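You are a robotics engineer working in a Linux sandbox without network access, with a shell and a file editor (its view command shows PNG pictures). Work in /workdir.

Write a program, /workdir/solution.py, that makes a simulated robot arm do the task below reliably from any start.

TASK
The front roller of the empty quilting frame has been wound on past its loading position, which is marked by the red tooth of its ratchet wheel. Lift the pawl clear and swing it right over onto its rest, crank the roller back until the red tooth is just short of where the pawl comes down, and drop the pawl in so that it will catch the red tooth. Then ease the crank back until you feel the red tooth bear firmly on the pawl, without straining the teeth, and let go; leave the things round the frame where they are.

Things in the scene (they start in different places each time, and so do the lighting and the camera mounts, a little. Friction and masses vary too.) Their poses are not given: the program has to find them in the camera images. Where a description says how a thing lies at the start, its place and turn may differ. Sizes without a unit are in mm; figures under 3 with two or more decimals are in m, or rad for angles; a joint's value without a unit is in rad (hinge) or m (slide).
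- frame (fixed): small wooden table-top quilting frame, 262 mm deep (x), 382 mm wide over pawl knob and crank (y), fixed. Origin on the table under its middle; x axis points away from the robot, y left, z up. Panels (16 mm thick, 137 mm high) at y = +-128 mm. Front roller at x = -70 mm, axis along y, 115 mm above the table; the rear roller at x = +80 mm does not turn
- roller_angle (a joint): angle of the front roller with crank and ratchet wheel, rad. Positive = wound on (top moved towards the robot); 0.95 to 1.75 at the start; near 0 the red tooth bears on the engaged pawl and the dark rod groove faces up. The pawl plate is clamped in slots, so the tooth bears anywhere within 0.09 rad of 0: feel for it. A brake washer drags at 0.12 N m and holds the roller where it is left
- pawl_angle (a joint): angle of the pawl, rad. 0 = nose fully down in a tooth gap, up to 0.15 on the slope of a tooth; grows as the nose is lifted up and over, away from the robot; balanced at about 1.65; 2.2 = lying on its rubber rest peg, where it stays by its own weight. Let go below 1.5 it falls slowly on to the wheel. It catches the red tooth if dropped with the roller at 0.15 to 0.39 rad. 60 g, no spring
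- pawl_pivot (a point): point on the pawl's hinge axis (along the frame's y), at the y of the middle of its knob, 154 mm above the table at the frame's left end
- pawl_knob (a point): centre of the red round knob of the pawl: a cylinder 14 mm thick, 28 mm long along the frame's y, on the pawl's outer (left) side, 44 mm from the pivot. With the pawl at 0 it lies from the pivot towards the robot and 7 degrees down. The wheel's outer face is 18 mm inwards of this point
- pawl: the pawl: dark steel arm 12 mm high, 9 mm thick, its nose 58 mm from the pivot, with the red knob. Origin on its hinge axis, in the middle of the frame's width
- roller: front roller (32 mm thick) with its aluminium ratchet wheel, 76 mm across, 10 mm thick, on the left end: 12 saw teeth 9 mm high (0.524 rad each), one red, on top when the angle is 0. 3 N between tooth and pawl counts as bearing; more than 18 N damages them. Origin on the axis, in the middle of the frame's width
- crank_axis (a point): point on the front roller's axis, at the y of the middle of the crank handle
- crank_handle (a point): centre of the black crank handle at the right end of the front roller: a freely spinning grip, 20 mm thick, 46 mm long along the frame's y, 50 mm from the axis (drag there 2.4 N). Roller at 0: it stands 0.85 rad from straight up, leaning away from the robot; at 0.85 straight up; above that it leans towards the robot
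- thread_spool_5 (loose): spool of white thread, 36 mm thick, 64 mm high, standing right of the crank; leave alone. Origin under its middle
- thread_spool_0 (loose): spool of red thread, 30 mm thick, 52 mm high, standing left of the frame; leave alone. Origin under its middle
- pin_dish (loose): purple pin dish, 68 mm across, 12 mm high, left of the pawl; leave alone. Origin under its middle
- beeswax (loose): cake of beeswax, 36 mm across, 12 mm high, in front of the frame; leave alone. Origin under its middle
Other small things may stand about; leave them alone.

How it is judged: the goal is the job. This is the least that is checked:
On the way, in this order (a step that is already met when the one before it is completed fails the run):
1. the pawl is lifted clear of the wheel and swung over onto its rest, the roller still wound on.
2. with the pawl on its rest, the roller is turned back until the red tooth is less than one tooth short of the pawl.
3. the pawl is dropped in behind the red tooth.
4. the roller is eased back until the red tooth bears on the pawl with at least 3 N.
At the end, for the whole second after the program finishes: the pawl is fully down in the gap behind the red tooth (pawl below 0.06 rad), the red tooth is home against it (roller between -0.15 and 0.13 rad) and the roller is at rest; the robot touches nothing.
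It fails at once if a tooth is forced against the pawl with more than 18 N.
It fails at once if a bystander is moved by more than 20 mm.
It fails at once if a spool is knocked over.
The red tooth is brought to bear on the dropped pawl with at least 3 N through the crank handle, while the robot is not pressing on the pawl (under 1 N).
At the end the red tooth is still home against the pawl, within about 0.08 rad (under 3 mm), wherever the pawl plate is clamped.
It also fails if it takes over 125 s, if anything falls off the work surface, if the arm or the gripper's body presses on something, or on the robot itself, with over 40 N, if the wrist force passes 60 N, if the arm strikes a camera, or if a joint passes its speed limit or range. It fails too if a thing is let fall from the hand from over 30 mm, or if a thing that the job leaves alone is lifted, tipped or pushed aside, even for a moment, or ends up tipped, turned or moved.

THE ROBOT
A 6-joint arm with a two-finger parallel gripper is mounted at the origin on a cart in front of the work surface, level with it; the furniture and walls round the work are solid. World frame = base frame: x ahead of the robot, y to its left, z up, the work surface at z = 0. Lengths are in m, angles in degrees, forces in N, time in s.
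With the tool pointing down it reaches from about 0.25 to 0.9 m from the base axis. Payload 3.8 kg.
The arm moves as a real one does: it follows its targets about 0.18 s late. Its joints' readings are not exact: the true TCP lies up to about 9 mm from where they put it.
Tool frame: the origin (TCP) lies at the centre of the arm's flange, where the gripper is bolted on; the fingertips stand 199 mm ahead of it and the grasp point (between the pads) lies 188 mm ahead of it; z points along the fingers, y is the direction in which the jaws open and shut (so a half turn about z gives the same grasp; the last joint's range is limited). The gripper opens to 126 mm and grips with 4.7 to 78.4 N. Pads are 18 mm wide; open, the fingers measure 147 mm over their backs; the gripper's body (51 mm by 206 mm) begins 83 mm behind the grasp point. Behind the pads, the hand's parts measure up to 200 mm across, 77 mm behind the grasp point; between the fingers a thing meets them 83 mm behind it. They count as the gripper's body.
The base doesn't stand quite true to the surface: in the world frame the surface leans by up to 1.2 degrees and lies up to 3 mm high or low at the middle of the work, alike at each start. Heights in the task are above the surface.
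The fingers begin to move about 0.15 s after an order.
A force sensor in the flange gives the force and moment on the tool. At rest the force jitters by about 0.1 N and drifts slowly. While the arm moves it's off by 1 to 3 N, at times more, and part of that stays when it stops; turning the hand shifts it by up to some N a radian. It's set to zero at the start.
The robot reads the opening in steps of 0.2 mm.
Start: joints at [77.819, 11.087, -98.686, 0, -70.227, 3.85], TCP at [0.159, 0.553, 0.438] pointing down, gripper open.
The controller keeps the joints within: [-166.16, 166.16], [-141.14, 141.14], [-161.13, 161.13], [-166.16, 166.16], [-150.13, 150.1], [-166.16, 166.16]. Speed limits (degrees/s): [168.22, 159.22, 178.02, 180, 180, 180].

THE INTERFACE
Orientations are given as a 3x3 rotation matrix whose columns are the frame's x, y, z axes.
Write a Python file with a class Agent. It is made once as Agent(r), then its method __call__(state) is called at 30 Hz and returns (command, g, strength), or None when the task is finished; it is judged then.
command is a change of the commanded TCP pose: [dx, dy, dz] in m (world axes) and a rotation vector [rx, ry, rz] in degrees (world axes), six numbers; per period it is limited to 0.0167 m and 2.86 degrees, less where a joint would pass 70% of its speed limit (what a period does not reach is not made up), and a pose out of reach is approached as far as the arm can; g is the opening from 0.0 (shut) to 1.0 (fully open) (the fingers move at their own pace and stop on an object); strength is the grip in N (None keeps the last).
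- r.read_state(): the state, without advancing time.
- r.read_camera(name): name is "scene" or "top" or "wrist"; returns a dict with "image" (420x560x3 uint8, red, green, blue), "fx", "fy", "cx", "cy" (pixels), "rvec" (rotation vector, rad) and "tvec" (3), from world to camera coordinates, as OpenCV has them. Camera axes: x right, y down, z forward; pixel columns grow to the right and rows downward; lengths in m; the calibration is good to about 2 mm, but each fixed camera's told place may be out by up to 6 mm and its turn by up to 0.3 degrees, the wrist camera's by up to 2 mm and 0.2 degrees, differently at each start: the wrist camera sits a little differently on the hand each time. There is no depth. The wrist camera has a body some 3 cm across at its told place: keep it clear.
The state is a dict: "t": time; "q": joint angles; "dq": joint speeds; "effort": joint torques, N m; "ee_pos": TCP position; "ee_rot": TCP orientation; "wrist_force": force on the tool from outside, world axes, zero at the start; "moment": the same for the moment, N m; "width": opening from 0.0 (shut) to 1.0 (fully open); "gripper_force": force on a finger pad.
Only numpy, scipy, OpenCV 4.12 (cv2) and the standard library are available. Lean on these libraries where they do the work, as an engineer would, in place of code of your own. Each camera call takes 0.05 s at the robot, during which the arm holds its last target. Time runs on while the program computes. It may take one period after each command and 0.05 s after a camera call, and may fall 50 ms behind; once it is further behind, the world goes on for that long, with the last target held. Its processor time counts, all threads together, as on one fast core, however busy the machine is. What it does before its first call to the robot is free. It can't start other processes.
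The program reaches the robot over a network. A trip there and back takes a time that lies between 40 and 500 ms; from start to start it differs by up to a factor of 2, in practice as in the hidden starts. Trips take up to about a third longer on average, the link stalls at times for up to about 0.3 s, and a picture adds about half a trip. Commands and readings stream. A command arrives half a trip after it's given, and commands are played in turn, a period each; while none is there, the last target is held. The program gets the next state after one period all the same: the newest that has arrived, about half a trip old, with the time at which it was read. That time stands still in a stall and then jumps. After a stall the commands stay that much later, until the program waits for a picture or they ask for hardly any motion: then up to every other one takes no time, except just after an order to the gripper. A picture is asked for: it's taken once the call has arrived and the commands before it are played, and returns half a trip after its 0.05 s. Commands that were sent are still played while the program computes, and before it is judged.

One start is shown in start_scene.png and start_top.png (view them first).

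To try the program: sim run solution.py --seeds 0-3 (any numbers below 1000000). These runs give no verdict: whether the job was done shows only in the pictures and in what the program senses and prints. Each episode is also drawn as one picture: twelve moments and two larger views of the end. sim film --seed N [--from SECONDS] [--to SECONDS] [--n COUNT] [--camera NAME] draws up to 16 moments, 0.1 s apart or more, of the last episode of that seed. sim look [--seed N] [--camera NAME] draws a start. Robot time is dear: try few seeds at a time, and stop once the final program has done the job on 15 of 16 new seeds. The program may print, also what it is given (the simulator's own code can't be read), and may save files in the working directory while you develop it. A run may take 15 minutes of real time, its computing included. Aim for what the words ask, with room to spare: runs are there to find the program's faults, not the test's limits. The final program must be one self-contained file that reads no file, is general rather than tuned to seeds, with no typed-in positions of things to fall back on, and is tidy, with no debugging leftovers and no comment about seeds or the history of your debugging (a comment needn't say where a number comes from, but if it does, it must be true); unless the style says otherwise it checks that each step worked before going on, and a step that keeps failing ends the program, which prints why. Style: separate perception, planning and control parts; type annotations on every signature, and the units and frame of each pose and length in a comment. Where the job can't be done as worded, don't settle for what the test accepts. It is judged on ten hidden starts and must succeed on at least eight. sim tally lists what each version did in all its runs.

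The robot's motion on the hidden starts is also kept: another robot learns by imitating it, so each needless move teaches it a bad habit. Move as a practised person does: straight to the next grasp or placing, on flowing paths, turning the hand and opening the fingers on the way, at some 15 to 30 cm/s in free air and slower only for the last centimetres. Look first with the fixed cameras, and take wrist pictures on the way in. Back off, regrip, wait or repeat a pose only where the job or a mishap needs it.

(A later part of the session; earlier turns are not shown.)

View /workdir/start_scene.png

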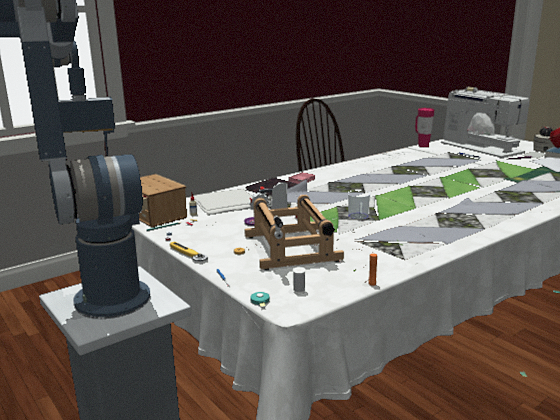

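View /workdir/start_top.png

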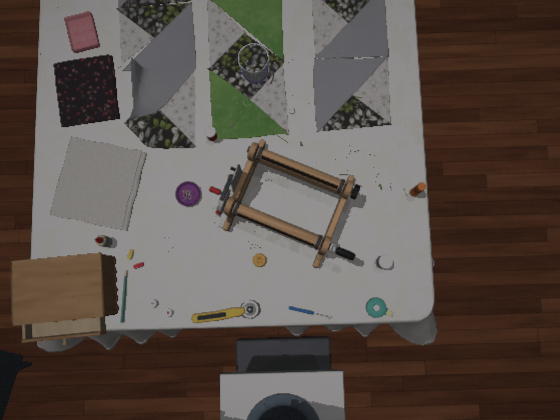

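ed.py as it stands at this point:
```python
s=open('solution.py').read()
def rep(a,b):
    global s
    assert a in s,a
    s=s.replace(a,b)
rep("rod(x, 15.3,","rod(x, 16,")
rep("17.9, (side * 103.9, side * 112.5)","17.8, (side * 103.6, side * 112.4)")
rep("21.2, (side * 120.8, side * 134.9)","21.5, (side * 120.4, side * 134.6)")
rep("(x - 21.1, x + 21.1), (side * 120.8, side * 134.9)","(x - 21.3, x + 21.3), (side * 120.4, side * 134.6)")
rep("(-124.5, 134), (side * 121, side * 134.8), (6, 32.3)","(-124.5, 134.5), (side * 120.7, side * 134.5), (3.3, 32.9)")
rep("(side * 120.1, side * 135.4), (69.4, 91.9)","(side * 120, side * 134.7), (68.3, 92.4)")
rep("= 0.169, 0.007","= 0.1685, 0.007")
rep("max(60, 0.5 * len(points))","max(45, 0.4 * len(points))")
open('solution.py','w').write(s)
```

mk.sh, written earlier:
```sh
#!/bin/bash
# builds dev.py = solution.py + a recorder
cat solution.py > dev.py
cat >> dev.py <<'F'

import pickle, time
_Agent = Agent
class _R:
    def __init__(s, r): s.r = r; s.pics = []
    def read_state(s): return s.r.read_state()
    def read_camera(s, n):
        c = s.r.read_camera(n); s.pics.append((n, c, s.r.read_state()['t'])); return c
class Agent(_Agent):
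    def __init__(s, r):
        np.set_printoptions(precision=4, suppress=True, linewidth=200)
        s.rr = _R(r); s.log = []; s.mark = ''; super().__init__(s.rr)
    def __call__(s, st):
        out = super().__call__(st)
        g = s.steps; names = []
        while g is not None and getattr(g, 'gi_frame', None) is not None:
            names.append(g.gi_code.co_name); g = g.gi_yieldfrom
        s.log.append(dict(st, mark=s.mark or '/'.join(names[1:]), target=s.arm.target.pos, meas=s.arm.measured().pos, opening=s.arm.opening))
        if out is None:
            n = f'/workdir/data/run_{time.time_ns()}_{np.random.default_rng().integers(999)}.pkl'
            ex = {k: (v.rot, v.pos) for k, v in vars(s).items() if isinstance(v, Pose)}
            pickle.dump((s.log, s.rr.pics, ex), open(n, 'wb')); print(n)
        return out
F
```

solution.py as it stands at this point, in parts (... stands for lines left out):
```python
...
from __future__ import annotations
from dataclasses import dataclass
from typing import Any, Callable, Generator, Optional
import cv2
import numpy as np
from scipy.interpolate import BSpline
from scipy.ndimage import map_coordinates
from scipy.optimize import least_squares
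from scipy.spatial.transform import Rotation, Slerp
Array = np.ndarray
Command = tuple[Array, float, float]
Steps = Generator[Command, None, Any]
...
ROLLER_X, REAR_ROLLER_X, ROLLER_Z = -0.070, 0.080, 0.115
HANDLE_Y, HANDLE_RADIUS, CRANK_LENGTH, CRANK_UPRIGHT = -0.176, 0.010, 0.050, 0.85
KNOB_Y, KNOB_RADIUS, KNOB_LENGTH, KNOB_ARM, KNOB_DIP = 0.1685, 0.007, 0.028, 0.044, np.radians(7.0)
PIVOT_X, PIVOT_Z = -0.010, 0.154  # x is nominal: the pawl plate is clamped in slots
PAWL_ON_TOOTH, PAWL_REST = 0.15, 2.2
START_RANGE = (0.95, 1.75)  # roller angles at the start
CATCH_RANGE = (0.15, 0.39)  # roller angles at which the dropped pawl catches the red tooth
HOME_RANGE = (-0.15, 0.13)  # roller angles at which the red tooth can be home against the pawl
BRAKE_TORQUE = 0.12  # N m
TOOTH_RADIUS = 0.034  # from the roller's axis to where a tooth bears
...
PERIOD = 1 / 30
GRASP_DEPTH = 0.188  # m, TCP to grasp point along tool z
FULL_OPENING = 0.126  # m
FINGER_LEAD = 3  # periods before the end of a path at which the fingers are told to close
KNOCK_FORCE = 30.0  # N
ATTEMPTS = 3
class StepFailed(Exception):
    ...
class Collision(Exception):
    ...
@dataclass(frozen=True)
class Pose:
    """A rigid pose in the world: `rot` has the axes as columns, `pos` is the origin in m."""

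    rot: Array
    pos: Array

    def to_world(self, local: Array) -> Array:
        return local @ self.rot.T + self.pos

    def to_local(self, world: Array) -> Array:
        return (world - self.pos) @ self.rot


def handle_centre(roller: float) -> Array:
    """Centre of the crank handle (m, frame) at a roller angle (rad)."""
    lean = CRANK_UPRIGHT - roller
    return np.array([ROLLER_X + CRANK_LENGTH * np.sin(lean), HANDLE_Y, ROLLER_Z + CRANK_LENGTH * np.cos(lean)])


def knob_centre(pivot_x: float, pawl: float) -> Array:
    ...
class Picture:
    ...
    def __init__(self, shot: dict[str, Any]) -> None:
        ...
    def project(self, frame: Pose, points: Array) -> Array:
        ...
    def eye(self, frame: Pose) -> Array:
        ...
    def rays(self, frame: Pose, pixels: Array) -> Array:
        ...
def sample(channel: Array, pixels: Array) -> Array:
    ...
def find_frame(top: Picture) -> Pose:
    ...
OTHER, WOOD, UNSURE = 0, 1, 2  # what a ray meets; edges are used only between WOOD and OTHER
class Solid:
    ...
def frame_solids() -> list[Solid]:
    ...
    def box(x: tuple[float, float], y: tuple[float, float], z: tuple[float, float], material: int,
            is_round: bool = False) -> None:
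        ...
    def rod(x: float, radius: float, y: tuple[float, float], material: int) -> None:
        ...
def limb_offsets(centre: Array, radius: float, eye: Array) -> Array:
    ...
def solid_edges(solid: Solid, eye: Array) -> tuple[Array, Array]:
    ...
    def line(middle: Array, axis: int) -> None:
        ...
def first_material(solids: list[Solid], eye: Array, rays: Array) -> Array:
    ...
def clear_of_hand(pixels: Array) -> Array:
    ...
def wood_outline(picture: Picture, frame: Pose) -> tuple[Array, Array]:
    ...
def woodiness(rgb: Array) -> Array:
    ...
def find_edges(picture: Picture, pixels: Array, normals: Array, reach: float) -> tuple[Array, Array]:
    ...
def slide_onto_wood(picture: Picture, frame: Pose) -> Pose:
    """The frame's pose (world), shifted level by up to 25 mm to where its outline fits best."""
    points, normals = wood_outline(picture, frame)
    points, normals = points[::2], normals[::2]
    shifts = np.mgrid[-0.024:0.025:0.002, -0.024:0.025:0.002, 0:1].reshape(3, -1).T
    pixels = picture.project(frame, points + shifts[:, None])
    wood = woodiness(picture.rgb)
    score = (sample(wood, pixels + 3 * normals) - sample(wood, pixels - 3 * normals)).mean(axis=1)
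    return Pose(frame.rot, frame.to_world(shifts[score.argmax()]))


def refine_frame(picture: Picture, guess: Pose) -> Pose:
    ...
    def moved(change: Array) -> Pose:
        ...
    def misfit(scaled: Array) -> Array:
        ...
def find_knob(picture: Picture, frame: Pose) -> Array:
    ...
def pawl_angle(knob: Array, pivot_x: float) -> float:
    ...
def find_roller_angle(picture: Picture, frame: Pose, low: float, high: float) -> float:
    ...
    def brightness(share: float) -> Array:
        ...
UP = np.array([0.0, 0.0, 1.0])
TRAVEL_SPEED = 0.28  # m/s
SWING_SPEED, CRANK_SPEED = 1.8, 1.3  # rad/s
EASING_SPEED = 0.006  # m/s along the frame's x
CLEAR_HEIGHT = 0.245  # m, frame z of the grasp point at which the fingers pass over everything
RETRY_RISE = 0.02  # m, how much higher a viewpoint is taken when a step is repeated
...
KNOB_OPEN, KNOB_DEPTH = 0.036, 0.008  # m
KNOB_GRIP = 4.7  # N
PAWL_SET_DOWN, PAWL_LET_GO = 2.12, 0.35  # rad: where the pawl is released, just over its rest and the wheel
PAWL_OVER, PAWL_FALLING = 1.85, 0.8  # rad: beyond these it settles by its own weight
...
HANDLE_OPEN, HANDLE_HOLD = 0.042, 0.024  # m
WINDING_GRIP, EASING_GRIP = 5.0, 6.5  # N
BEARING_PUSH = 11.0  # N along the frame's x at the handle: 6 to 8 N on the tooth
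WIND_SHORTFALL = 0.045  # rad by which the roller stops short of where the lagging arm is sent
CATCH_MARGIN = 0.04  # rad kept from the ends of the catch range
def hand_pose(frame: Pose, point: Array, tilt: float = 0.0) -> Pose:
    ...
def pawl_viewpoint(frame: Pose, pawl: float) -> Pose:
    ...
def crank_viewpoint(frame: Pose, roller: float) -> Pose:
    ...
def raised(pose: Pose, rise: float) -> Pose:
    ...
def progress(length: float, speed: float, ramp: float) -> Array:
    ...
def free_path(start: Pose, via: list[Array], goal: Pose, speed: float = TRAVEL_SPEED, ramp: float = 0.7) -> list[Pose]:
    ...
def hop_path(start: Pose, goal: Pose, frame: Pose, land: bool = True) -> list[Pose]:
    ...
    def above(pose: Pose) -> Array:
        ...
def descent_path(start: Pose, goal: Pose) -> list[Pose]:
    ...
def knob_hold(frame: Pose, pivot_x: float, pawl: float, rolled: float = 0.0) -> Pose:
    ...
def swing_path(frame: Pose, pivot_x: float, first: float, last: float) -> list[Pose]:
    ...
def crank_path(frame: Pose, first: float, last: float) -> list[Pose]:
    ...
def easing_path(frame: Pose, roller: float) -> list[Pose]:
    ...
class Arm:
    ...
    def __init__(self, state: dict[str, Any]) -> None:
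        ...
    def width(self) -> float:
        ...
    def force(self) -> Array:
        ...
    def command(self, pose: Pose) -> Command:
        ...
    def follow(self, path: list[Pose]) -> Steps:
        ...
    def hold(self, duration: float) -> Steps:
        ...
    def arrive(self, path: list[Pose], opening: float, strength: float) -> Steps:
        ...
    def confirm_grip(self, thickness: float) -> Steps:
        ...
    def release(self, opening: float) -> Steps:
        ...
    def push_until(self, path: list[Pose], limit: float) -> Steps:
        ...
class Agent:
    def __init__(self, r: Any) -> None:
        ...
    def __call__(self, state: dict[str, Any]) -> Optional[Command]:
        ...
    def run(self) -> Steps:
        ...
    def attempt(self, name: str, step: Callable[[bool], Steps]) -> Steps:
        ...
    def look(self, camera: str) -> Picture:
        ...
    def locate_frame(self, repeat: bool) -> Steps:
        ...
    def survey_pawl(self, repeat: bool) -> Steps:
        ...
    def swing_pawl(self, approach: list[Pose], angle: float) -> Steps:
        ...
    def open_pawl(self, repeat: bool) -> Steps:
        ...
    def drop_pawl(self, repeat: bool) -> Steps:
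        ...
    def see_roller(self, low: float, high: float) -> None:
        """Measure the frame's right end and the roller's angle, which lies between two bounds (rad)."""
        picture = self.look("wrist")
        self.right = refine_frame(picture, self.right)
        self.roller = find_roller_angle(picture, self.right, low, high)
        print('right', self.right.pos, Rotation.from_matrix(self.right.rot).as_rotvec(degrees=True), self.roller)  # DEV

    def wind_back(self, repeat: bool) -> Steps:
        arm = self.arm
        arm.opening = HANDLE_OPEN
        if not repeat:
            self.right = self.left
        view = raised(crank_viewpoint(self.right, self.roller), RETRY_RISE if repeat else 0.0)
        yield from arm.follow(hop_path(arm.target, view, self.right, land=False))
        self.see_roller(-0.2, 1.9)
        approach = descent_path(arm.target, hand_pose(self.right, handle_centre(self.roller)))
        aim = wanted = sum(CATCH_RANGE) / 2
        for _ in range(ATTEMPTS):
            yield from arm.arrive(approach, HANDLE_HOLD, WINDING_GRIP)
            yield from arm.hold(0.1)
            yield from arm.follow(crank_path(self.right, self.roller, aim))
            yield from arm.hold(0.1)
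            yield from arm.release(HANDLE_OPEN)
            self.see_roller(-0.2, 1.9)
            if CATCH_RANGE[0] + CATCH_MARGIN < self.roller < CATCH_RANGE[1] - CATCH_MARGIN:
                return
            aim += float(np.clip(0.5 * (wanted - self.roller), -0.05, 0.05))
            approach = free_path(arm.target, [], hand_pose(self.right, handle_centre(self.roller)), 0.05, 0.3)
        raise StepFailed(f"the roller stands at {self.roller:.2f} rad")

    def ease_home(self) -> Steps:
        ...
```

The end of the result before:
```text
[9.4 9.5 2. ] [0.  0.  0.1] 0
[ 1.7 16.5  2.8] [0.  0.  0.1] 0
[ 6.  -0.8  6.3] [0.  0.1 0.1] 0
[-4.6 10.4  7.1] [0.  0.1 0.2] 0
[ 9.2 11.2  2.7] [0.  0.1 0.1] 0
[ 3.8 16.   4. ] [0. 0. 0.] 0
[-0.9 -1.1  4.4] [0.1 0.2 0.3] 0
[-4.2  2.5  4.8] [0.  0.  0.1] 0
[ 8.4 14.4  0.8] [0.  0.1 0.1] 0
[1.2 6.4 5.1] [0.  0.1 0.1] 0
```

```bash
cd /workdir; sed -i '/# DEV$/d; s/-0.024:0.025:0.002/-0.030:0.031:0.002/g; s/by up to 25 mm/by up to 30 mm/' solution.py; awk 'length>120' solution.py; sed -n '1,60p;265,640p' solution.py
```

```text
"""Set the front roller of a quilting frame back to its loading position.

Three parts: perception (pictures -> poses), planning (poses -> paths) and control (paths -> commands),
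tied together by the Agent at the end.

Lengths are in m, angles in rad, forces in N and times in s, unless a comment says otherwise.
"World" is the robot's base frame as its joint readings give it. "Frame" is the quilting frame's own:
origin on the table under its middle, x away from the robot, y to the left along the rollers, z up.
"""
from __future__ import annotations

from dataclasses import dataclass
from typing import Any, Callable, Generator, Optional

import cv2
import numpy as np
from scipy.interpolate import BSpline
from scipy.ndimage import map_coordinates
from scipy.optimize import least_squares
from scipy.spatial.transform import Rotation, Slerp

Array = np.ndarray
Command = tuple[Array, float, float]
Steps = Generator[Command, None, Any]

# The mechanism (m and rad, frame coordinates).
ROLLER_X, REAR_ROLLER_X, ROLLER_Z = -0.070, 0.080, 0.115
HANDLE_Y, HANDLE_RADIUS, CRANK_LENGTH, CRANK_UPRIGHT = -0.176, 0.010, 0.050, 0.85
KNOB_Y, KNOB_RADIUS, KNOB_LENGTH, KNOB_ARM, KNOB_DIP = 0.1685, 0.007, 0.028, 0.044, np.radians(7.0)
PIVOT_X, PIVOT_Z = -0.010, 0.154  # x is nominal: the pawl plate is clamped in slots
PAWL_ON_TOOTH, PAWL_REST = 0.15, 2.2
START_RANGE = (0.95, 1.75)  # roller angles at the start
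CATCH_RANGE = (0.15, 0.39)  # roller angles at which the dropped pawl catches the red tooth
HOME_RANGE = (-0.15, 0.13)  # roller angles at which the red tooth can be home against the pawl
BRAKE_TORQUE = 0.12  # N m
TOOTH_RADIUS = 0.034  # from the roller's axis to where a tooth bears

# The robot.
PERIOD = 1 / 30
GRASP_DEPTH = 0.188  # m, TCP to grasp point along tool z
FULL_OPENING = 0.126  # m
FINGER_LEAD = 3  # periods before the end of a path at which the fingers are told to close
KNOCK_FORCE = 30.0  # N
ATTEMPTS = 3


class StepFailed(Exception):
    """A step did not work; the message says why."""


class Collision(Exception):
    """The hand met something it should not have; no step is repeated after that."""


@dataclass(frozen=True)
class Pose:
    """A rigid pose in the world: `rot` has the axes as columns, `pos` is the origin in m."""

    rot: Array
    pos: Array
def find_edges(picture: Picture, pixels: Array, normals: Array, reach: float) -> tuple[Array, Array]:
    """The wood's edge (px) within `reach` px of each pixel along its normal, and whether there is one."""
    steps = np.arange(-reach - 2, reach + 2.01, 0.5)
    lines = pixels[:, None] + steps[:, None] * normals[:, None]
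    colours = np.dstack([sample(picture.rgb[..., channel], lines) for channel in range(3)])
    wood = woodiness(colours)
    contrast = wood[:, 6:] - wood[:, :-6]
    shift = steps[contrast.argmax(axis=1) + 3]
    change, between = (np.diff(colours, axis=1) ** 2).sum(axis=2), steps[1:] - 0.25
    for _ in range(3):  # settle on the middle of the change of colour
        weight = change * (abs(between - shift[:, None]) <= 1.6)
        shift = weight @ between / (weight.sum(axis=1) + 1e-9)
    return pixels + shift[:, None] * normals, contrast.max(axis=1) > 0.15


def slide_onto_wood(picture: Picture, frame: Pose) -> Pose:
    """The frame's pose (world), shifted level by up to 30 mm to where its outline fits best."""
    points, normals = wood_outline(picture, frame)
    points, normals = points[::2], normals[::2]
    shifts = np.mgrid[-0.030:0.031:0.002, -0.030:0.031:0.002, 0:1].reshape(3, -1).T
    pixels = picture.project(frame, points + shifts[:, None])
    wood = woodiness(picture.rgb)
    score = (sample(wood, pixels + 3 * normals) - sample(wood, pixels - 3 * normals)).mean(axis=1)
    return Pose(frame.rot, frame.to_world(shifts[score.argmax()]))


def refine_frame(picture: Picture, guess: Pose) -> Pose:
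    """The frame's pose (world) from the outline of its wood in a wrist picture."""
    start = frame = slide_onto_wood(picture, guess)
    centre = np.array([0.0, 0.0, ROLLER_Z])
    spread = np.array([0.01, 0.01, 0.008, 0.015, 0.015, 0.03])  # m and rad: how far the start may be out

    def moved(change: Array) -> Pose:
        rot = start.rot @ Rotation.from_rotvec(change[3:]).as_matrix()
        return Pose(rot, start.to_world(centre + change[:3]) - rot @ centre)

    def misfit(scaled: Array) -> Array:
        off = ((picture.project(moved(scaled * spread), points) - edges) * normals)[found].sum(axis=1)
        return np.r_[off, 0.7 * scaled]

    scaled = np.zeros(6)
    for index, reach in enumerate((7, 5, 3, 2)):
        if index % 2 == 0:
            points, normals = wood_outline(picture, frame)
        edges, found = find_edges(picture, picture.project(frame, points), normals, reach)
        fit = least_squares(misfit, scaled, loss="cauchy", f_scale=reach / 4, max_nfev=10)
        scaled, frame = fit.x, moved(fit.x * spread)
    good = int(np.sum(abs(fit.fun[:-6]) < 0.7))
    if good < max(45, 0.4 * len(points)):
        raise StepFailed(f"the frame's outline does not fit the wrist picture ({good} of {len(points)} points)")
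    return frame


def find_knob(picture: Picture, frame: Pose) -> Array:
    """Centre of the pawl knob (m, frame): the purest red patch on its circle, checked by its size."""
    eye = picture.eye(frame)
    red, green, blue = cv2.split(cv2.GaussianBlur(picture.rgb, (0, 0), 0.6))
    paleness = (green + blue + 6) / (red + 3)  # 2 on grey, about 1 on wood, near 0 on the knob
    circle = picture.project(frame, np.array([knob_centre(PIVOT_X, a) for a in np.linspace(0, PAWL_REST, 120)]))
    on_circle = sample(cv2.blur(paleness, (9, 9)), circle)
    col, row = np.clip(circle[on_circle.argmin()], 0, np.array(red.shape[::-1]) - 1).astype(int)
    mask = cv2.morphologyEx((paleness < on_circle.min() + 0.4).astype(np.uint8), cv2.MORPH_OPEN, np.ones((5, 5)))
    _, labels, stats, centres = cv2.connectedComponentsWithStats(mask)
    patch = labels[row, col]
    ray = picture.rays(frame, centres[[patch]])[0]
    depth = (KNOB_Y - eye[1]) / ray[1]
    share = stats[patch, cv2.CC_STAT_AREA] * (depth / picture.k[0, 0]) ** 2 / (2 * KNOB_RADIUS * KNOB_LENGTH)
    if on_circle.min() > 0.75 or not 0.55 < share < 1.5:
        raise StepFailed("the pawl knob is not seen")
    return eye + depth * ray


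def pawl_angle(knob: Array, pivot_x: float) -> float:
    """The pawl's angle (rad) from its knob's centre (m, frame) and its pivot's place (m, frame x)."""
    return float(np.clip(KNOB_DIP + np.arctan2(knob[2] - PIVOT_Z, pivot_x - knob[0]), 0, PAWL_REST))


def find_roller_angle(picture: Picture, frame: Pose, low: float, high: float) -> float:
    """The roller angle (rad) between two bounds at which the crank handle shows darkest against its flanks."""
    light = np.log(picture.rgb.mean(axis=2) + 12)
    eye = picture.eye(frame)
    along = np.outer(np.linspace(-0.002, 0.016, 14), [0, 1, 0])  # m, frame: the handle's inner half
    angles = np.arange(low, high, 0.004)
    centres = np.array([handle_centre(angle) for angle in angles])
    limbs = np.array([limb_offsets(centre, HANDLE_RADIUS, eye) for centre in centres])

    def brightness(share: float) -> Array:
        points = centres[:, None, None] + share * limbs[:, :, None] + along
        return sample(light, picture.project(frame, points)).mean(axis=2)

    contrast = np.mean([brightness(1 + gap) - brightness(1 - gap) for gap in (0.1, 0.2, 0.3)], axis=0)
    score = np.sqrt(np.maximum(contrast, 0).prod(axis=1))
    if score.max() < 0.25:
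        raise StepFailed("the crank handle is not where it should be")
    return float(angles[score.argmax()])


# ---------------------------------------------------------------------------------------------------
# Planning: a path is a list of poses of the grasp point (world), one for each period
# ---------------------------------------------------------------------------------------------------

UP = np.array([0.0, 0.0, 1.0])
TRAVEL_SPEED = 0.28  # m/s
SWING_SPEED, CRANK_SPEED = 1.8, 1.3  # rad/s
EASING_SPEED = 0.006  # m/s along the frame's x
CLEAR_HEIGHT = 0.245  # m, frame z of the grasp point at which the fingers pass over everything
RETRY_RISE = 0.02  # m, how much higher a viewpoint is taken when a step is repeated

# The knob is pinched lightly and a little way up the pads, since it rolls down them as the pawl swings.
KNOB_OPEN, KNOB_DEPTH = 0.036, 0.008  # m
KNOB_GRIP = 4.7  # N
PAWL_SET_DOWN, PAWL_LET_GO = 2.12, 0.35  # rad: where the pawl is released, just over its rest and the wheel
PAWL_OVER, PAWL_FALLING = 1.85, 0.8  # rad: beyond these it settles by its own weight

# The handle is held with some play, so that one pad pushes it and it rolls freely on that pad: the wrist then
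# feels only the crank. The fingers give way at twice their grip, which bounds the force on the teeth
# however late the arm stops.
HANDLE_OPEN, HANDLE_HOLD = 0.042, 0.024  # m
WINDING_GRIP, EASING_GRIP = 5.0, 6.5  # N
BEARING_PUSH = 11.0  # N along the frame's x at the handle: 6 to 8 N on the tooth
WIND_SHORTFALL = 0.045  # rad by which the roller stops short of where the lagging arm is sent
CATCH_MARGIN = 0.04  # rad kept from the ends of the catch range


def hand_pose(frame: Pose, point: Array, tilt: float = 0.0) -> Pose:
    """The hand at a point (m, frame): fingers down, jaws across the rollers, camera on the left.

    `tilt` (rad) swings the fingers towards the frame's right end.
    """
    upright = np.array([[0.0, 1.0, 0.0], [1.0, 0.0, 0.0], [0.0, 0.0, -1.0]])
    return Pose(frame.rot @ Rotation.from_euler("x", -tilt).as_matrix() @ upright, frame.to_world(point))


def pawl_viewpoint(frame: Pose, pawl: float) -> Pose:
    """On the way in to the knob of a pawl at about this angle (rad), with the frame's left end in view."""
    return hand_pose(frame, knob_centre(PIVOT_X, pawl) + [0.0, 0.012, 0.075], np.radians(20))


def crank_viewpoint(frame: Pose, roller: float) -> Pose:
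    """On the way in to the handle of a roller at about this angle (rad), with the frame's right end in view."""
    return hand_pose(frame, handle_centre(roller) + [0.0, -0.005, 0.07])


def raised(pose: Pose, rise: float) -> Pose:
    """The same pose (world), `rise` m higher."""
    return Pose(pose.rot, pose.pos + rise * UP)


def progress(length: float, speed: float, ramp: float) -> Array:
    """Share of a way (m) done after each period, at up to `speed` (m/s) with smooth ramps of `ramp` s."""
    cruise = np.ones(int(np.ceil(max(length / speed, 0.5 * ramp) / PERIOD)))
    pace = np.convolve(cruise, np.hanning(round(ramp / PERIOD) + 2)[1:-1])
    return np.cumsum(pace) / pace.sum()


def free_path(start: Pose, via: list[Array], goal: Pose, speed: float = TRAVEL_SPEED, ramp: float = 0.7) -> list[Pose]:
    """A flowing path that rounds off the corners `via` (m, world); the hand has turned before the end."""
    corners = np.array([start.pos, *via, goal.pos])
    degree = min(2, len(corners) - 1)
    knots = np.r_[[0] * degree, np.linspace(0, 1, len(corners) - degree + 1), [1] * degree]
    curve = BSpline(knots, corners, degree)(np.linspace(0, 1, 400))
    way = np.r_[0, np.cumsum(np.linalg.norm(np.diff(curve, axis=0), axis=1))]
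    done = progress(way[-1], speed, ramp)
    points = np.array([np.interp(done * way[-1], way, axis) for axis in curve.T]).T
    turned = np.sin(np.pi / 2 * np.minimum(np.arange(1, len(done) + 1) / (0.85 * len(done)), 1)) ** 2
    rots = Slerp([0, 1], Rotation.from_matrix([start.rot, goal.rot]))(turned).as_matrix()
    return [Pose(rot, point) for rot, point in zip(rots, points)]


def hop_path(start: Pose, goal: Pose, frame: Pose, land: bool = True) -> list[Pose]:
    """Straight up off a grip, over the mechanism and, if `land`, straight down on to the next grip."""
    def above(pose: Pose) -> Array:
        """The place over a pose (m, world) from which the fingers clear the mechanism."""
        x, y, z = frame.to_local(pose.pos)
        return frame.to_world(np.array([x, y, max(z + 0.05, CLEAR_HEIGHT)]))

    first, last = above(start), above(goal) if land else goal.pos
    across = (last - first) * min(0.3, 0.05 / (np.linalg.norm(last - first) + 1e-9))
    return free_path(start, [first, first + across] + ([last - across, last] if land else []), goal)


def descent_path(start: Pose, goal: Pose) -> list[Pose]:
    """From a viewpoint down on to a grip, the last centimetres straight."""
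    return free_path(start, [goal.pos + 0.045 * UP], goal, 0.17, 0.6)


def knob_hold(frame: Pose, pivot_x: float, pawl: float, rolled: float = 0.0) -> Pose:
    """The hand on the pawl knob, which has rolled `rolled` rad down the pads since it was taken."""
    return hand_pose(frame, knob_centre(pivot_x, pawl) + (KNOB_RADIUS * rolled - KNOB_DEPTH) * UP)


def swing_path(frame: Pose, pivot_x: float, first: float, last: float) -> list[Pose]:
    """Swing the pawl from one angle to another (rad). The hand stays upright, so the knob rolls on a pad."""
    angles = first + (last - first) * progress(abs(last - first), SWING_SPEED, 0.5)
    rolled = abs(angles - first) if last > first else np.minimum(first - angles, 1.0)
    return [knob_hold(frame, pivot_x, angle, roll) for angle, roll in zip(angles, rolled)]


def crank_path(frame: Pose, first: float, last: float) -> list[Pose]:
    """Turn the roller from one angle to another (rad); the hand leads the handle by the play of its hold."""
    last += np.sign(last - first) * WIND_SHORTFALL
    done = progress(abs(last - first), CRANK_SPEED, 0.5)
    lead = np.sign(first - last) * (HANDLE_HOLD / 2 - HANDLE_RADIUS) * np.array([1.0, 0.0, 0.0])
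    return [hand_pose(frame, handle_centre(first + (last - first) * d) + lead * min(1.0, 4 * d)) for d in done]


def easing_path(frame: Pose, roller: float) -> list[Pose]:
    """Push the handle slowly back from a roller angle (rad) to well past where the red tooth must bear."""
    first = handle_centre(roller)
    way = handle_centre(HOME_RANGE[0]) + [HANDLE_HOLD / 2 - HANDLE_RADIUS + 0.008, 0, 0] - first
    return [hand_pose(frame, first + way * done) for done in progress(way[0], EASING_SPEED, 0.2)]


# ---------------------------------------------------------------------------------------------------
# Control
# ---------------------------------------------------------------------------------------------------

class Arm:
    """Turns paths into commands and keeps track of the commanded pose of the grasp point (world)."""

    def __init__(self, state: dict[str, Any]) -> None:
        self.state = state
        rot = np.array(state["ee_rot"])
        self.target = Pose(rot, np.array(state["ee_pos"]) + GRASP_DEPTH * rot[:, 2])
        self.opening = FULL_OPENING  # m
        self.strength = KNOB_GRIP  # N

    def width(self) -> float:
        """The gap between the pads, m."""
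        return self.state["width"] * FULL_OPENING

    def force(self) -> Array:
        """Force on the tool, N, world."""
        return np.array(self.state["wrist_force"])

    def command(self, pose: Pose) -> Command:
        """The command that moves the target to a pose of the grasp point (world)."""
        shift = pose.pos - self.target.pos - GRASP_DEPTH * (pose.rot[:, 2] - self.target.rot[:, 2])
        turn = Rotation.from_matrix(pose.rot @ self.target.rot.T).as_rotvec(degrees=True)
        self.target = pose
        return np.r_[shift, turn], self.opening / FULL_OPENING, self.strength

    def follow(self, path: list[Pose]) -> Steps:
        """Follow a path (world); a hard knock ends it."""
        for pose in path:
            if np.linalg.norm(self.force()) > KNOCK_FORCE:
                raise Collision(f"the hand ran into something ({np.linalg.norm(self.force()):.0f} N)")
            yield self.command(pose)

    def hold(self, duration: float) -> Steps:
        """Keep the target for `duration` s."""
        yield from self.follow([self.target] * round(duration / PERIOD))

    def arrive(self, path: list[Pose], opening: float, strength: float) -> Steps:
        """Follow a path (world) on to a grip, timing the fingers to close to `opening` m as it ends."""
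        yield from self.follow(path[:-FINGER_LEAD])
        self.opening, self.strength = opening, strength
        yield from self.follow(path[-FINGER_LEAD:])

    def confirm_grip(self, thickness: float) -> Steps:
        """Wait until the pads press on a part `thickness` m thick."""
        for _ in range(round(2.0 / PERIOD)):
            if abs(self.width() - thickness) < 0.003 and self.state["gripper_force"] > 0.5 * self.strength:
                return
            yield self.command(self.target)
        raise StepFailed(f"the grip missed (gap {1000 * self.width():.1f} mm)")

    def release(self, opening: float) -> Steps:
        """Open the fingers to `opening` m and give them the time to get clear."""
        self.opening = opening
        yield from self.hold(0.3)

    def push_until(self, path: list[Pose], limit: float) -> Steps:
        """Follow a path (world) until the pushing pad feels `limit` N; returns that push, or None without it."""
        pushes: dict[float, float] = {}  # by the time of reading, so that a stalled link counts once
        for pose in path + [path[-1]] * round(1.0 / PERIOD):
            pushes[self.state["t"]] = 2 * self.state["gripper_force"]  # the reading is the mean of both pads
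            latest = list(pushes.values())[-3:]
            if len(latest) == 3 and min(latest) > limit:
                return latest[-1]
            yield from self.follow([pose])
        return None


# ---------------------------------------------------------------------------------------------------
# The job
# ---------------------------------------------------------------------------------------------------

class Agent:
    def __init__(self, r: Any) -> None:
        self.robot = r
        self.arm: Arm
        self.steps: Optional[Steps] = None
        # The joint readings are out by different amounts at the two ends of the frame, so its pose
        # (world) is kept once as seen at the pawl and once as seen at the crank.
        self.left: Pose
        self.right: Pose
        self.pivot_x = PIVOT_X  # m, frame
        self.pawl = 0.0  # rad
        self.roller = sum(START_RANGE) / 2  # rad

    def __call__(self, state: dict[str, Any]) -> Optional[Command]:
        if self.steps is None:
            self.arm, self.steps = Arm(state), self.run()
        self.arm.state = state
        try:
            return next(self.steps, None)
        except (StepFailed, Collision) as failure:
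            print(f"Stopped: {failure}")
            return None

    def run(self) -> Steps:
        yield from self.attempt("find the frame", self.locate_frame)
        yield from self.attempt("swing the pawl on to its rest", self.open_pawl)
        yield from self.attempt("crank the roller back", self.wind_back)
        yield from self.attempt("drop the pawl in", self.drop_pawl)
        yield from self.ease_home()

    def attempt(self, name: str, step: Callable[[bool], Steps]) -> Steps:
        """Do a step, which is told whether it is a repeat; give up when it keeps failing."""
        for index in range(ATTEMPTS):
            try:
                return (yield from step(index > 0))
            except StepFailed as failure:
                print(f"Try {index + 1} to {name}: {failure}")
        raise StepFailed(f"could not {name} in {ATTEMPTS} tries")

    def look(self, camera: str) -> Picture:
        return Picture(self.robot.read_camera(camera))

    def locate_frame(self, repeat: bool) -> Steps:
        if repeat:
            yield from self.arm.hold(0.2)
        self.left = self.right = find_frame(self.look("top"))

    def survey_pawl(self, repeat: bool) -> Steps:
        """Go to the viewpoint over the pawl and measure the frame's left end and the pawl."""
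        arm = self.arm
        view = pawl_viewpoint(self.left, self.pawl)
        if repeat:
            yield from arm.release(KNOB_OPEN)
            yield from arm.follow(hop_path(arm.target, raised(view, RETRY_RISE), self.left, land=False))
        else:
            arm.opening = KNOB_OPEN
            yield from arm.follow(free_path(arm.target, [], view))
        picture = self.look("wrist")
        self.left = refine_frame(picture, self.left)
        knob = find_knob(picture, self.left)
        self.pawl = pawl_angle(knob, self.pivot_x)
        if self.pawl < 2 * PAWL_ON_TOOTH:  # lying on the wheel, the knob shows where the plate is clamped
            self.pawl = min(self.pawl, PAWL_ON_TOOTH)
            self.pivot_x = knob[0] - knob_centre(0.0, self.pawl)[0]

    def swing_pawl(self, approach: list[Pose], angle: float) -> Steps:
        """Take the knob by a path (world), swing the pawl to an angle (rad), let go and see where it is."""
        arm = self.arm
        yield from arm.arrive(approach, 0.0, KNOB_GRIP)
        yield from arm.confirm_grip(2 * KNOB_RADIUS)
        yield from arm.follow(swing_path(self.left, self.pivot_x, self.pawl, angle))
        self.pawl = angle
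        yield from arm.release(KNOB_OPEN)
        self.pawl = pawl_angle(find_knob(self.look("wrist"), self.left), self.pivot_x)

    def open_pawl(self, repeat: bool) -> Steps:
        yield from self.survey_pawl(repeat)
        if self.pawl < PAWL_OVER:
            grip = knob_hold(self.left, self.pivot_x, self.pawl)
            yield from self.swing_pawl(descent_path(self.arm.target, grip), PAWL_SET_DOWN)
        if self.pawl < PAWL_OVER:
            raise StepFailed(f"the pawl stands at {self.pawl:.2f} rad")
        self.pawl = PAWL_REST

    def drop_pawl(self, repeat: bool) -> Steps:
        if repeat:
            yield from self.survey_pawl(repeat)
        if self.pawl > PAWL_FALLING:
```

```bash
cd /workdir; cat > ed.py <<'E'
s=open('solution.py').read()
def rep(a,b):
    global s
    assert a in s,a
    s=s.replace(a,b)
rep("on that pad: the wrist then\n# feels only the crank.","on that pad, which then\n# feels only the crank.")
rep("# the reading is the mean of both pads","# a push on one pad reads as half")
rep("    def open_pawl(self, repeat: bool) -> Steps:\n","    def open_pawl(self, repeat: bool) -> Steps:\n        \"\"\"Lift the pawl off the wheel and lay it over on its rest.\"\"\"\n")
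rep("    def drop_pawl(self, repeat: bool) -> Steps:\n","    def drop_pawl(self, repeat: bool) -> Steps:\n        \"\"\"Bring the pawl back from its rest and let it go just over the wheel.\"\"\"\n")
rep("    def wind_back(self, repeat: bool) -> Steps:\n","    def wind_back(self, repeat: bool) -> Steps:\n        \"\"\"Crank the roller back to the middle of the catch range, correcting it if it stops near an end.\"\"\"\n")
rep("class Agent:\n","class Agent:\n    \"\"\"Does the steps in order; each is checked by sight or by feel before the next begins.\"\"\"\n\n")
rep('''def handle_centre(''','''def handle_centre(''')
rep('''    def to_world(self, local: Array) -> Array:
''','''    def to_world(self, local: Array) -> Array:
        """Points (m) from this pose's coordinates to the world's."""
''')
rep('''    def to_local(self, world: Array) -> Array:
''','''    def to_local(self, world: Array) -> Array:
        """Points (m) from the world's coordinates to this pose's."""
''')
rep('''"""From a viewpoint down on to a grip, the last''','''"""From a viewpoint down on to a grip (both world), the last''')
rep('''down on to the next grip."""''','''down on to the next (all world)."""''')
open('solution.py','w').write(s)
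E
python3 ed.py; awk 'length>120' solution.py; sim run solution.py --seeds 2000-2007 | grep -v -e drawn -e printed:
```

```text
seed 2000: ran (26.17 s)
  peaks (forces smoothed over 0.04 s; joint_speed as a share of its limit): {'wrist_N': 14.63, 'joint_speed': 0.19}
    Done: the red tooth bore on the pawl with about 9 N, roller at 0.06 rad
seed 2001: ran (27.68 s)
  peaks (forces smoothed over 0.04 s; joint_speed as a share of its limit): {'wrist_N': 13.52, 'joint_speed': 0.23}
    Done: the red tooth bore on the pawl with about 9 N, roller at 0.02 rad
seed 2002: ran (27.97 s)
  peaks (forces smoothed over 0.04 s; joint_speed as a share of its limit): {'wrist_N': 13.21, 'joint_speed': 0.22}
    Done: the red tooth bore on the pawl with about 9 N, roller at 0.05 rad
seed 2003: ran (27.04 s)
  peaks (forces smoothed over 0.04 s; joint_speed as a share of its limit): {'wrist_N': 15.42, 'joint_speed': 0.2}
    Done: the red tooth bore on the pawl with about 9 N, roller at 0.06 rad
seed 2004: ran (25.68 s)
  peaks (forces smoothed over 0.04 s; joint_speed as a share of its limit): {'wrist_N': 14.54, 'joint_speed': 0.19}
    Done: the red tooth bore on the pawl with about 9 N, roller at 0.06 rad
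seed 2005: ran (25.03 s)
  peaks (forces smoothed over 0.04 s; joint_speed as a share of its limit): {'wrist_N': 15.89, 'joint_speed': 0.22}
    Done: the red tooth bore on the pawl with about 8 N, roller at -0.02 rad
seed 2006: ran (27.45 s)
  peaks (forces smoothed over 0.04 s; joint_speed as a share of its limit): {'wrist_N': 13.22, 'joint_speed': 0.2}
    Done: the red tooth bore on the pawl with about 7 N, roller at -0.10 rad
seed 2007: ran (26.17 s)
  peaks (forces smoothed over 0.04 s; joint_speed as a share of its limit): {'wrist_N': 14.99, 'joint_speed': 0.2}
    Done: the red tooth bore on the pawl with about 8 N, roller at -0.03 rad
8 run
```

```bash
cd /workdir; sim run solution.py --seeds 2008-2015 | grep -v -e drawn -e printed:; sim tally; python3 - <<'E'
import cv2,glob,numpy as np
a=[]
for s in range(2000,2016):
    im=cv2.imread(glob.glob(f'pics/film_*_{s}.png')[0]);a.append(cv2.resize(im[790:1030,720:1100],None,fx=1.25,fy=1.25,interpolation=cv2.INTER_CUBIC))
cv2.imwrite('pics/z.png',np.vstack([np.hstack(a[i:i+4]) for i in range(0,16,4)]))
E
sim film --seed 2006 --from 3.5 --to 26 --n 16 --camera wrist
```

View /workdir/pics/z.png

```text
seed 2008: ran (26.99 s)
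  peaks (forces smoothed over 0.04 s; joint_speed as a share of its limit): {'wrist_N': 13.08, 'joint_speed': 0.2}
    Done: the red tooth bore on the pawl with about 7 N, roller at -0.05 rad
seed 2009: ran (25.73 s)
  peaks (forces smoothed over 0.04 s; joint_speed as a share of its limit): {'wrist_N': 15.68, 'joint_speed': 0.22}
    Done: the red tooth bore on the pawl with about 9 N, roller at 0.04 rad
seed 2010: ran (27.91 s)
  peaks (forces smoothed over 0.04 s; joint_speed as a share of its limit): {'wrist_N': 15.07, 'joint_speed': 0.19}
    Done: the red tooth bore on the pawl with about 8 N, roller at 0.00 rad
seed 2011: ran (26.92 s)
  peaks (forces smoothed over 0.04 s; joint_speed as a share of its limit): {'wrist_N': 13.02, 'joint_speed': 0.2}
    Done: the red tooth bore on the pawl with about 8 N, roller at 0.02 rad
seed 2012: ran (28.57 s)
  peaks (forces smoothed over 0.04 s; joint_speed as a share of its limit): {'wrist_N': 13.23, 'joint_speed': 0.19}
    Done: the red tooth bore on the pawl with about 7 N, roller at -0.07 rad
seed 2013: ran (28.07 s)
  peaks (forces smoothed over 0.04 s; joint_speed as a share of its limit): {'wrist_N': 14.92, 'joint_speed': 0.2}
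    Done: the red tooth bore on the pawl with about 8 N, roller at -0.02 rad
seed 2014: ran (27.86 s)
  peaks (forces smoothed over 0.04 s; joint_speed as a share of its limit): {'wrist_N': 14.74, 'joint_speed': 0.19}
    Done: the red tooth bore on the pawl with about 7 N, roller at -0.10 rad
seed 2015: ran (26.82 s)
  peaks (forces smoothed over 0.04 s; joint_speed as a share of its limit): {'wrist_N': 14.63, 'joint_speed': 0.23}
    Done: the red tooth bore on the pawl with about 9 N, roller at 0.06 rad
8 run
version 1, probe0.py: 2 runs, on seeds 0-1; peak wrist force 0 N, highest fall 0 mm, largest shift of a thing to be left alone 0 mm
version 2, probe1.py: 1 runs, on seeds 0; peak wrist force 1 N, highest fall 0 mm, largest shift of a thing to be left alone 0 mm
version 3, dev.py: 1 runs, on seeds 0; peak wrist force 17 N, highest fall 0 mm, largest shift of a thing to be left alone 0 mm
version 4, dev.py: 1 runs, on seeds 0; peak wrist force 15 N, highest fall 0 mm, largest shift of a thing to be left alone 0 mm
version 5, dev.py: 4 runs, on seeds 1-4; peak wrist force 16 N, highest fall 0 mm, largest shift of a thing to be left alone 0 mm
version 6, dev.py: 4 runs, on seeds 103,109,114,123; peak wrist force 16 N, highest fall 0 mm, largest shift of a thing to be left alone 0 mm
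version 7, fault.py: 1 runs, on seeds 5; peak wrist force 15 N, highest fall 0 mm, largest shift of a thing to be left alone 0 mm
version 8, solution.py as it stands: 16 runs, on seeds 2000-2015; peak wrist force 16 N, highest fall 0 mm, largest shift of a thing to be left alone 0 mm
picture: /workdir/pics/part_0_2006.png
```

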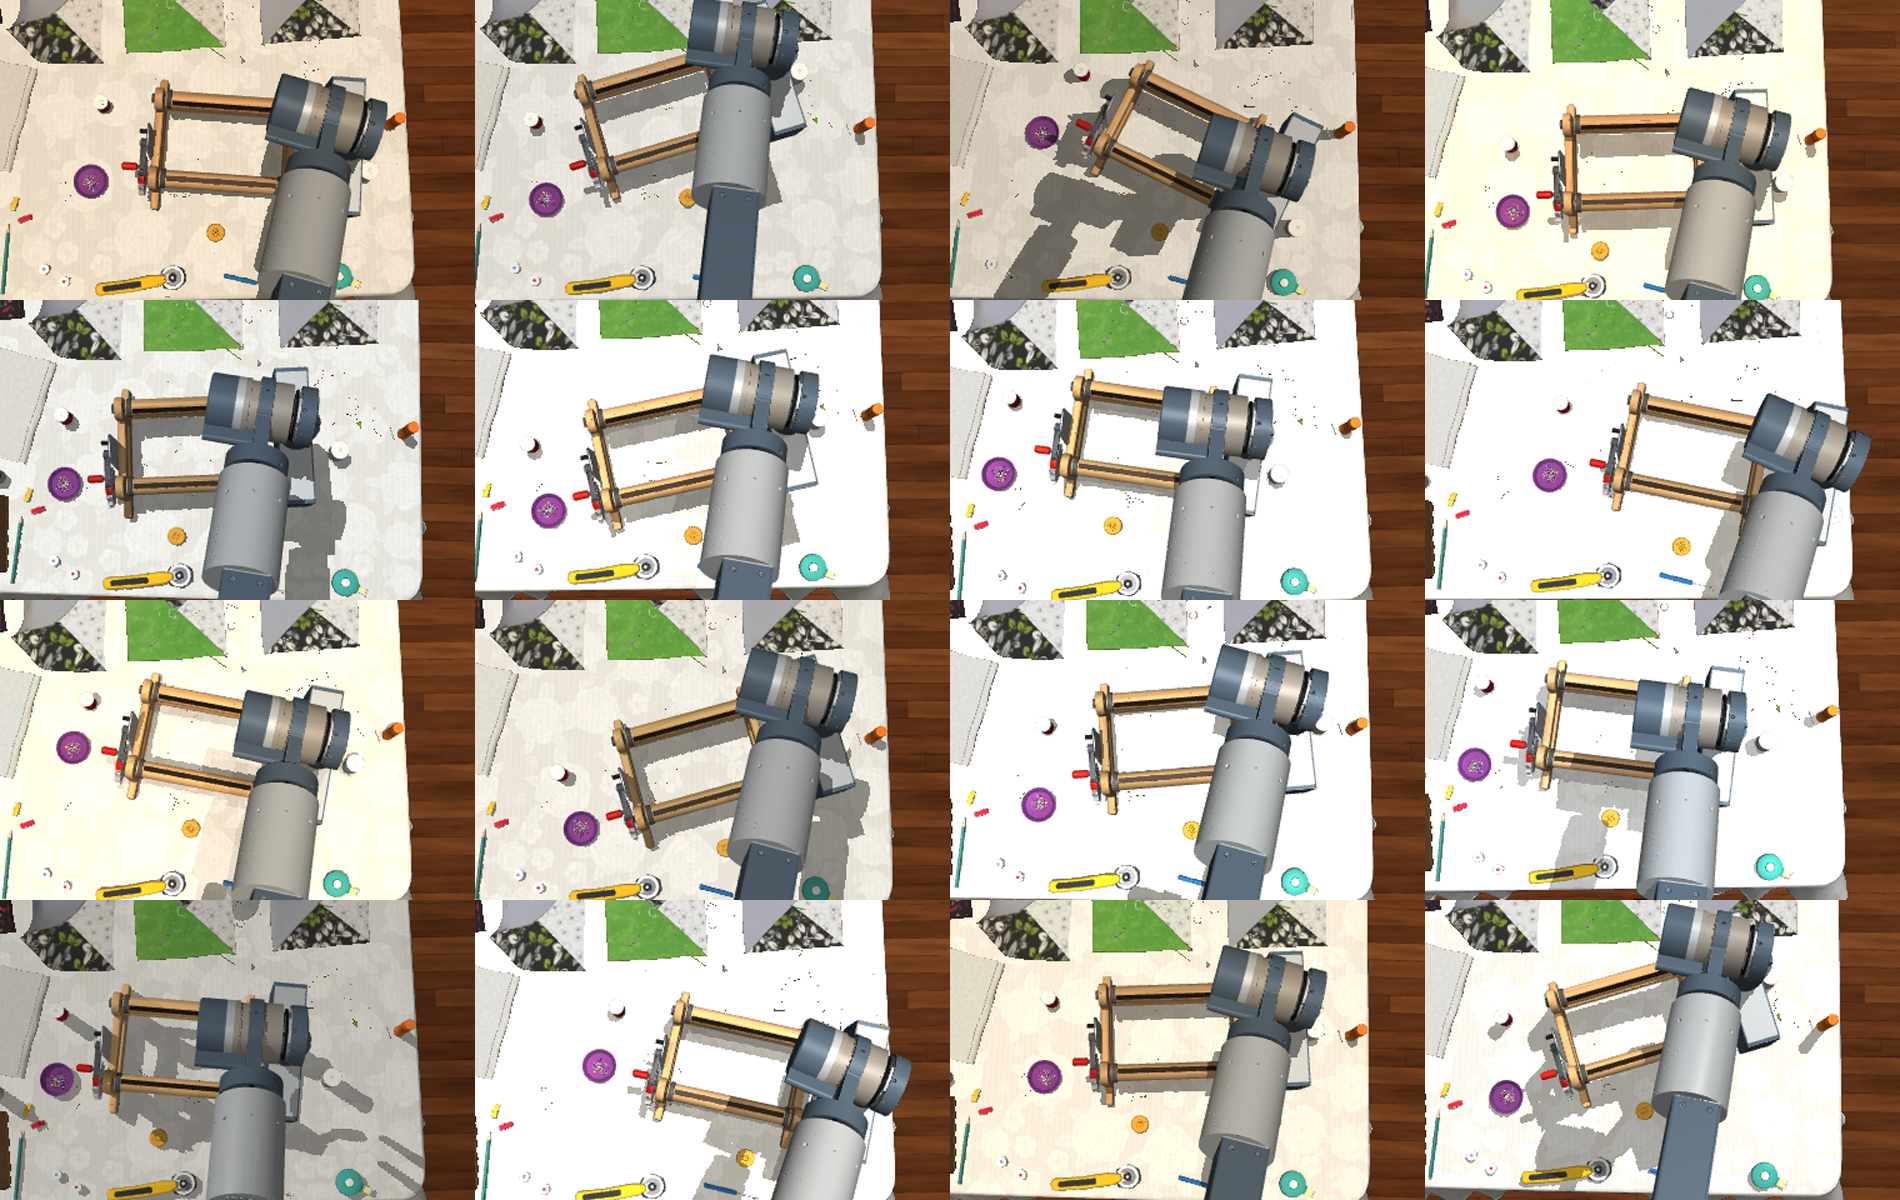

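View /workdir/pics/part_0_2006.png

```bash
cd /workdir; grep -n -i -e 'print(' -e seed -e 'open(' -e DEV solution.py; mkdir -p scratch; mv cad*.py probe*.py dev.py fault.py ed.py m.py marg.py off.py show.py vis.py wr.py cons.py mk.sh tops.txt before.txt data scratch/; ls
```

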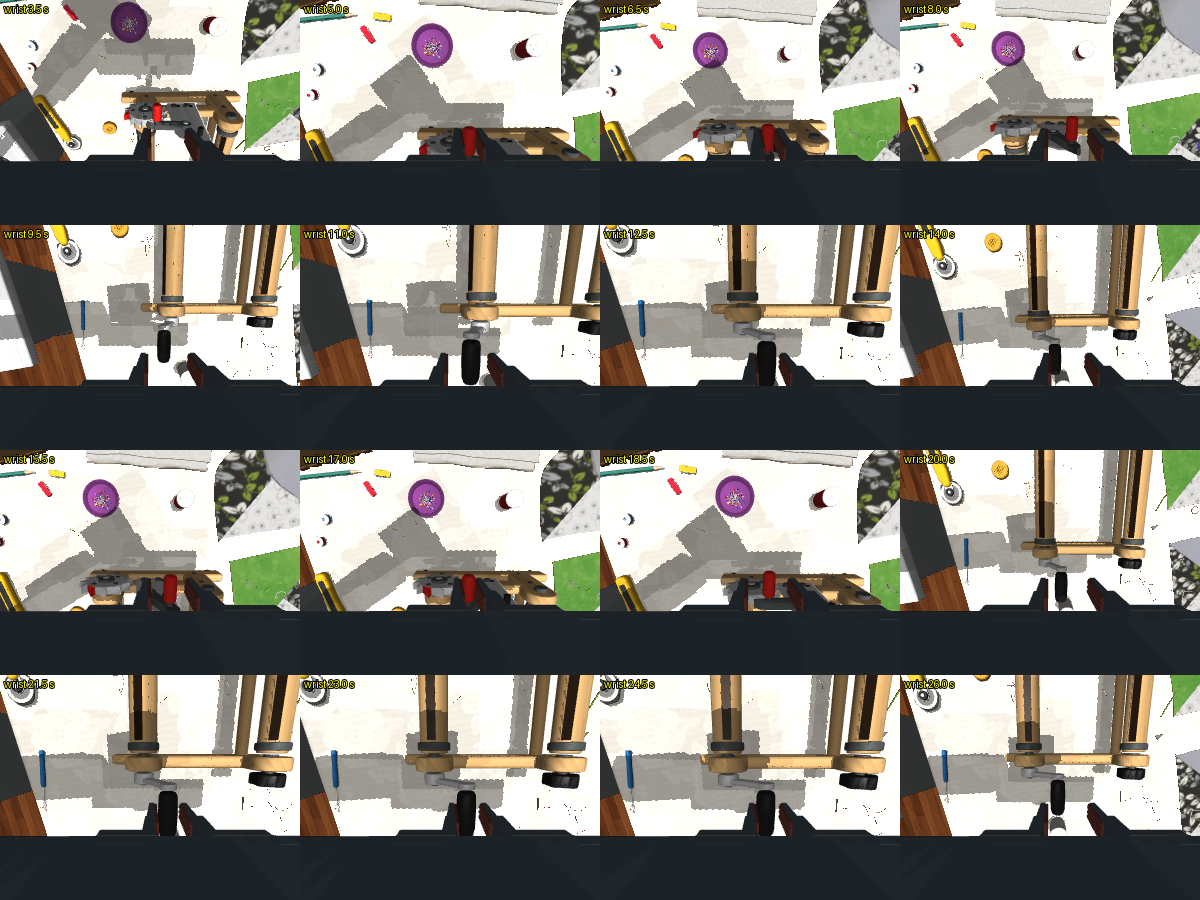

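```text
577:            print(f"Stopped: {failure}")
593:                print(f"Try {index + 1} to {name}: {failure}")
699:        print(f"Done: the red tooth bore on the pawl with about {tooth:.0f} N, roller at {self.roller:.2f} rad")
pics
scratch
solution.py
start_scene.png
start_top.png
```

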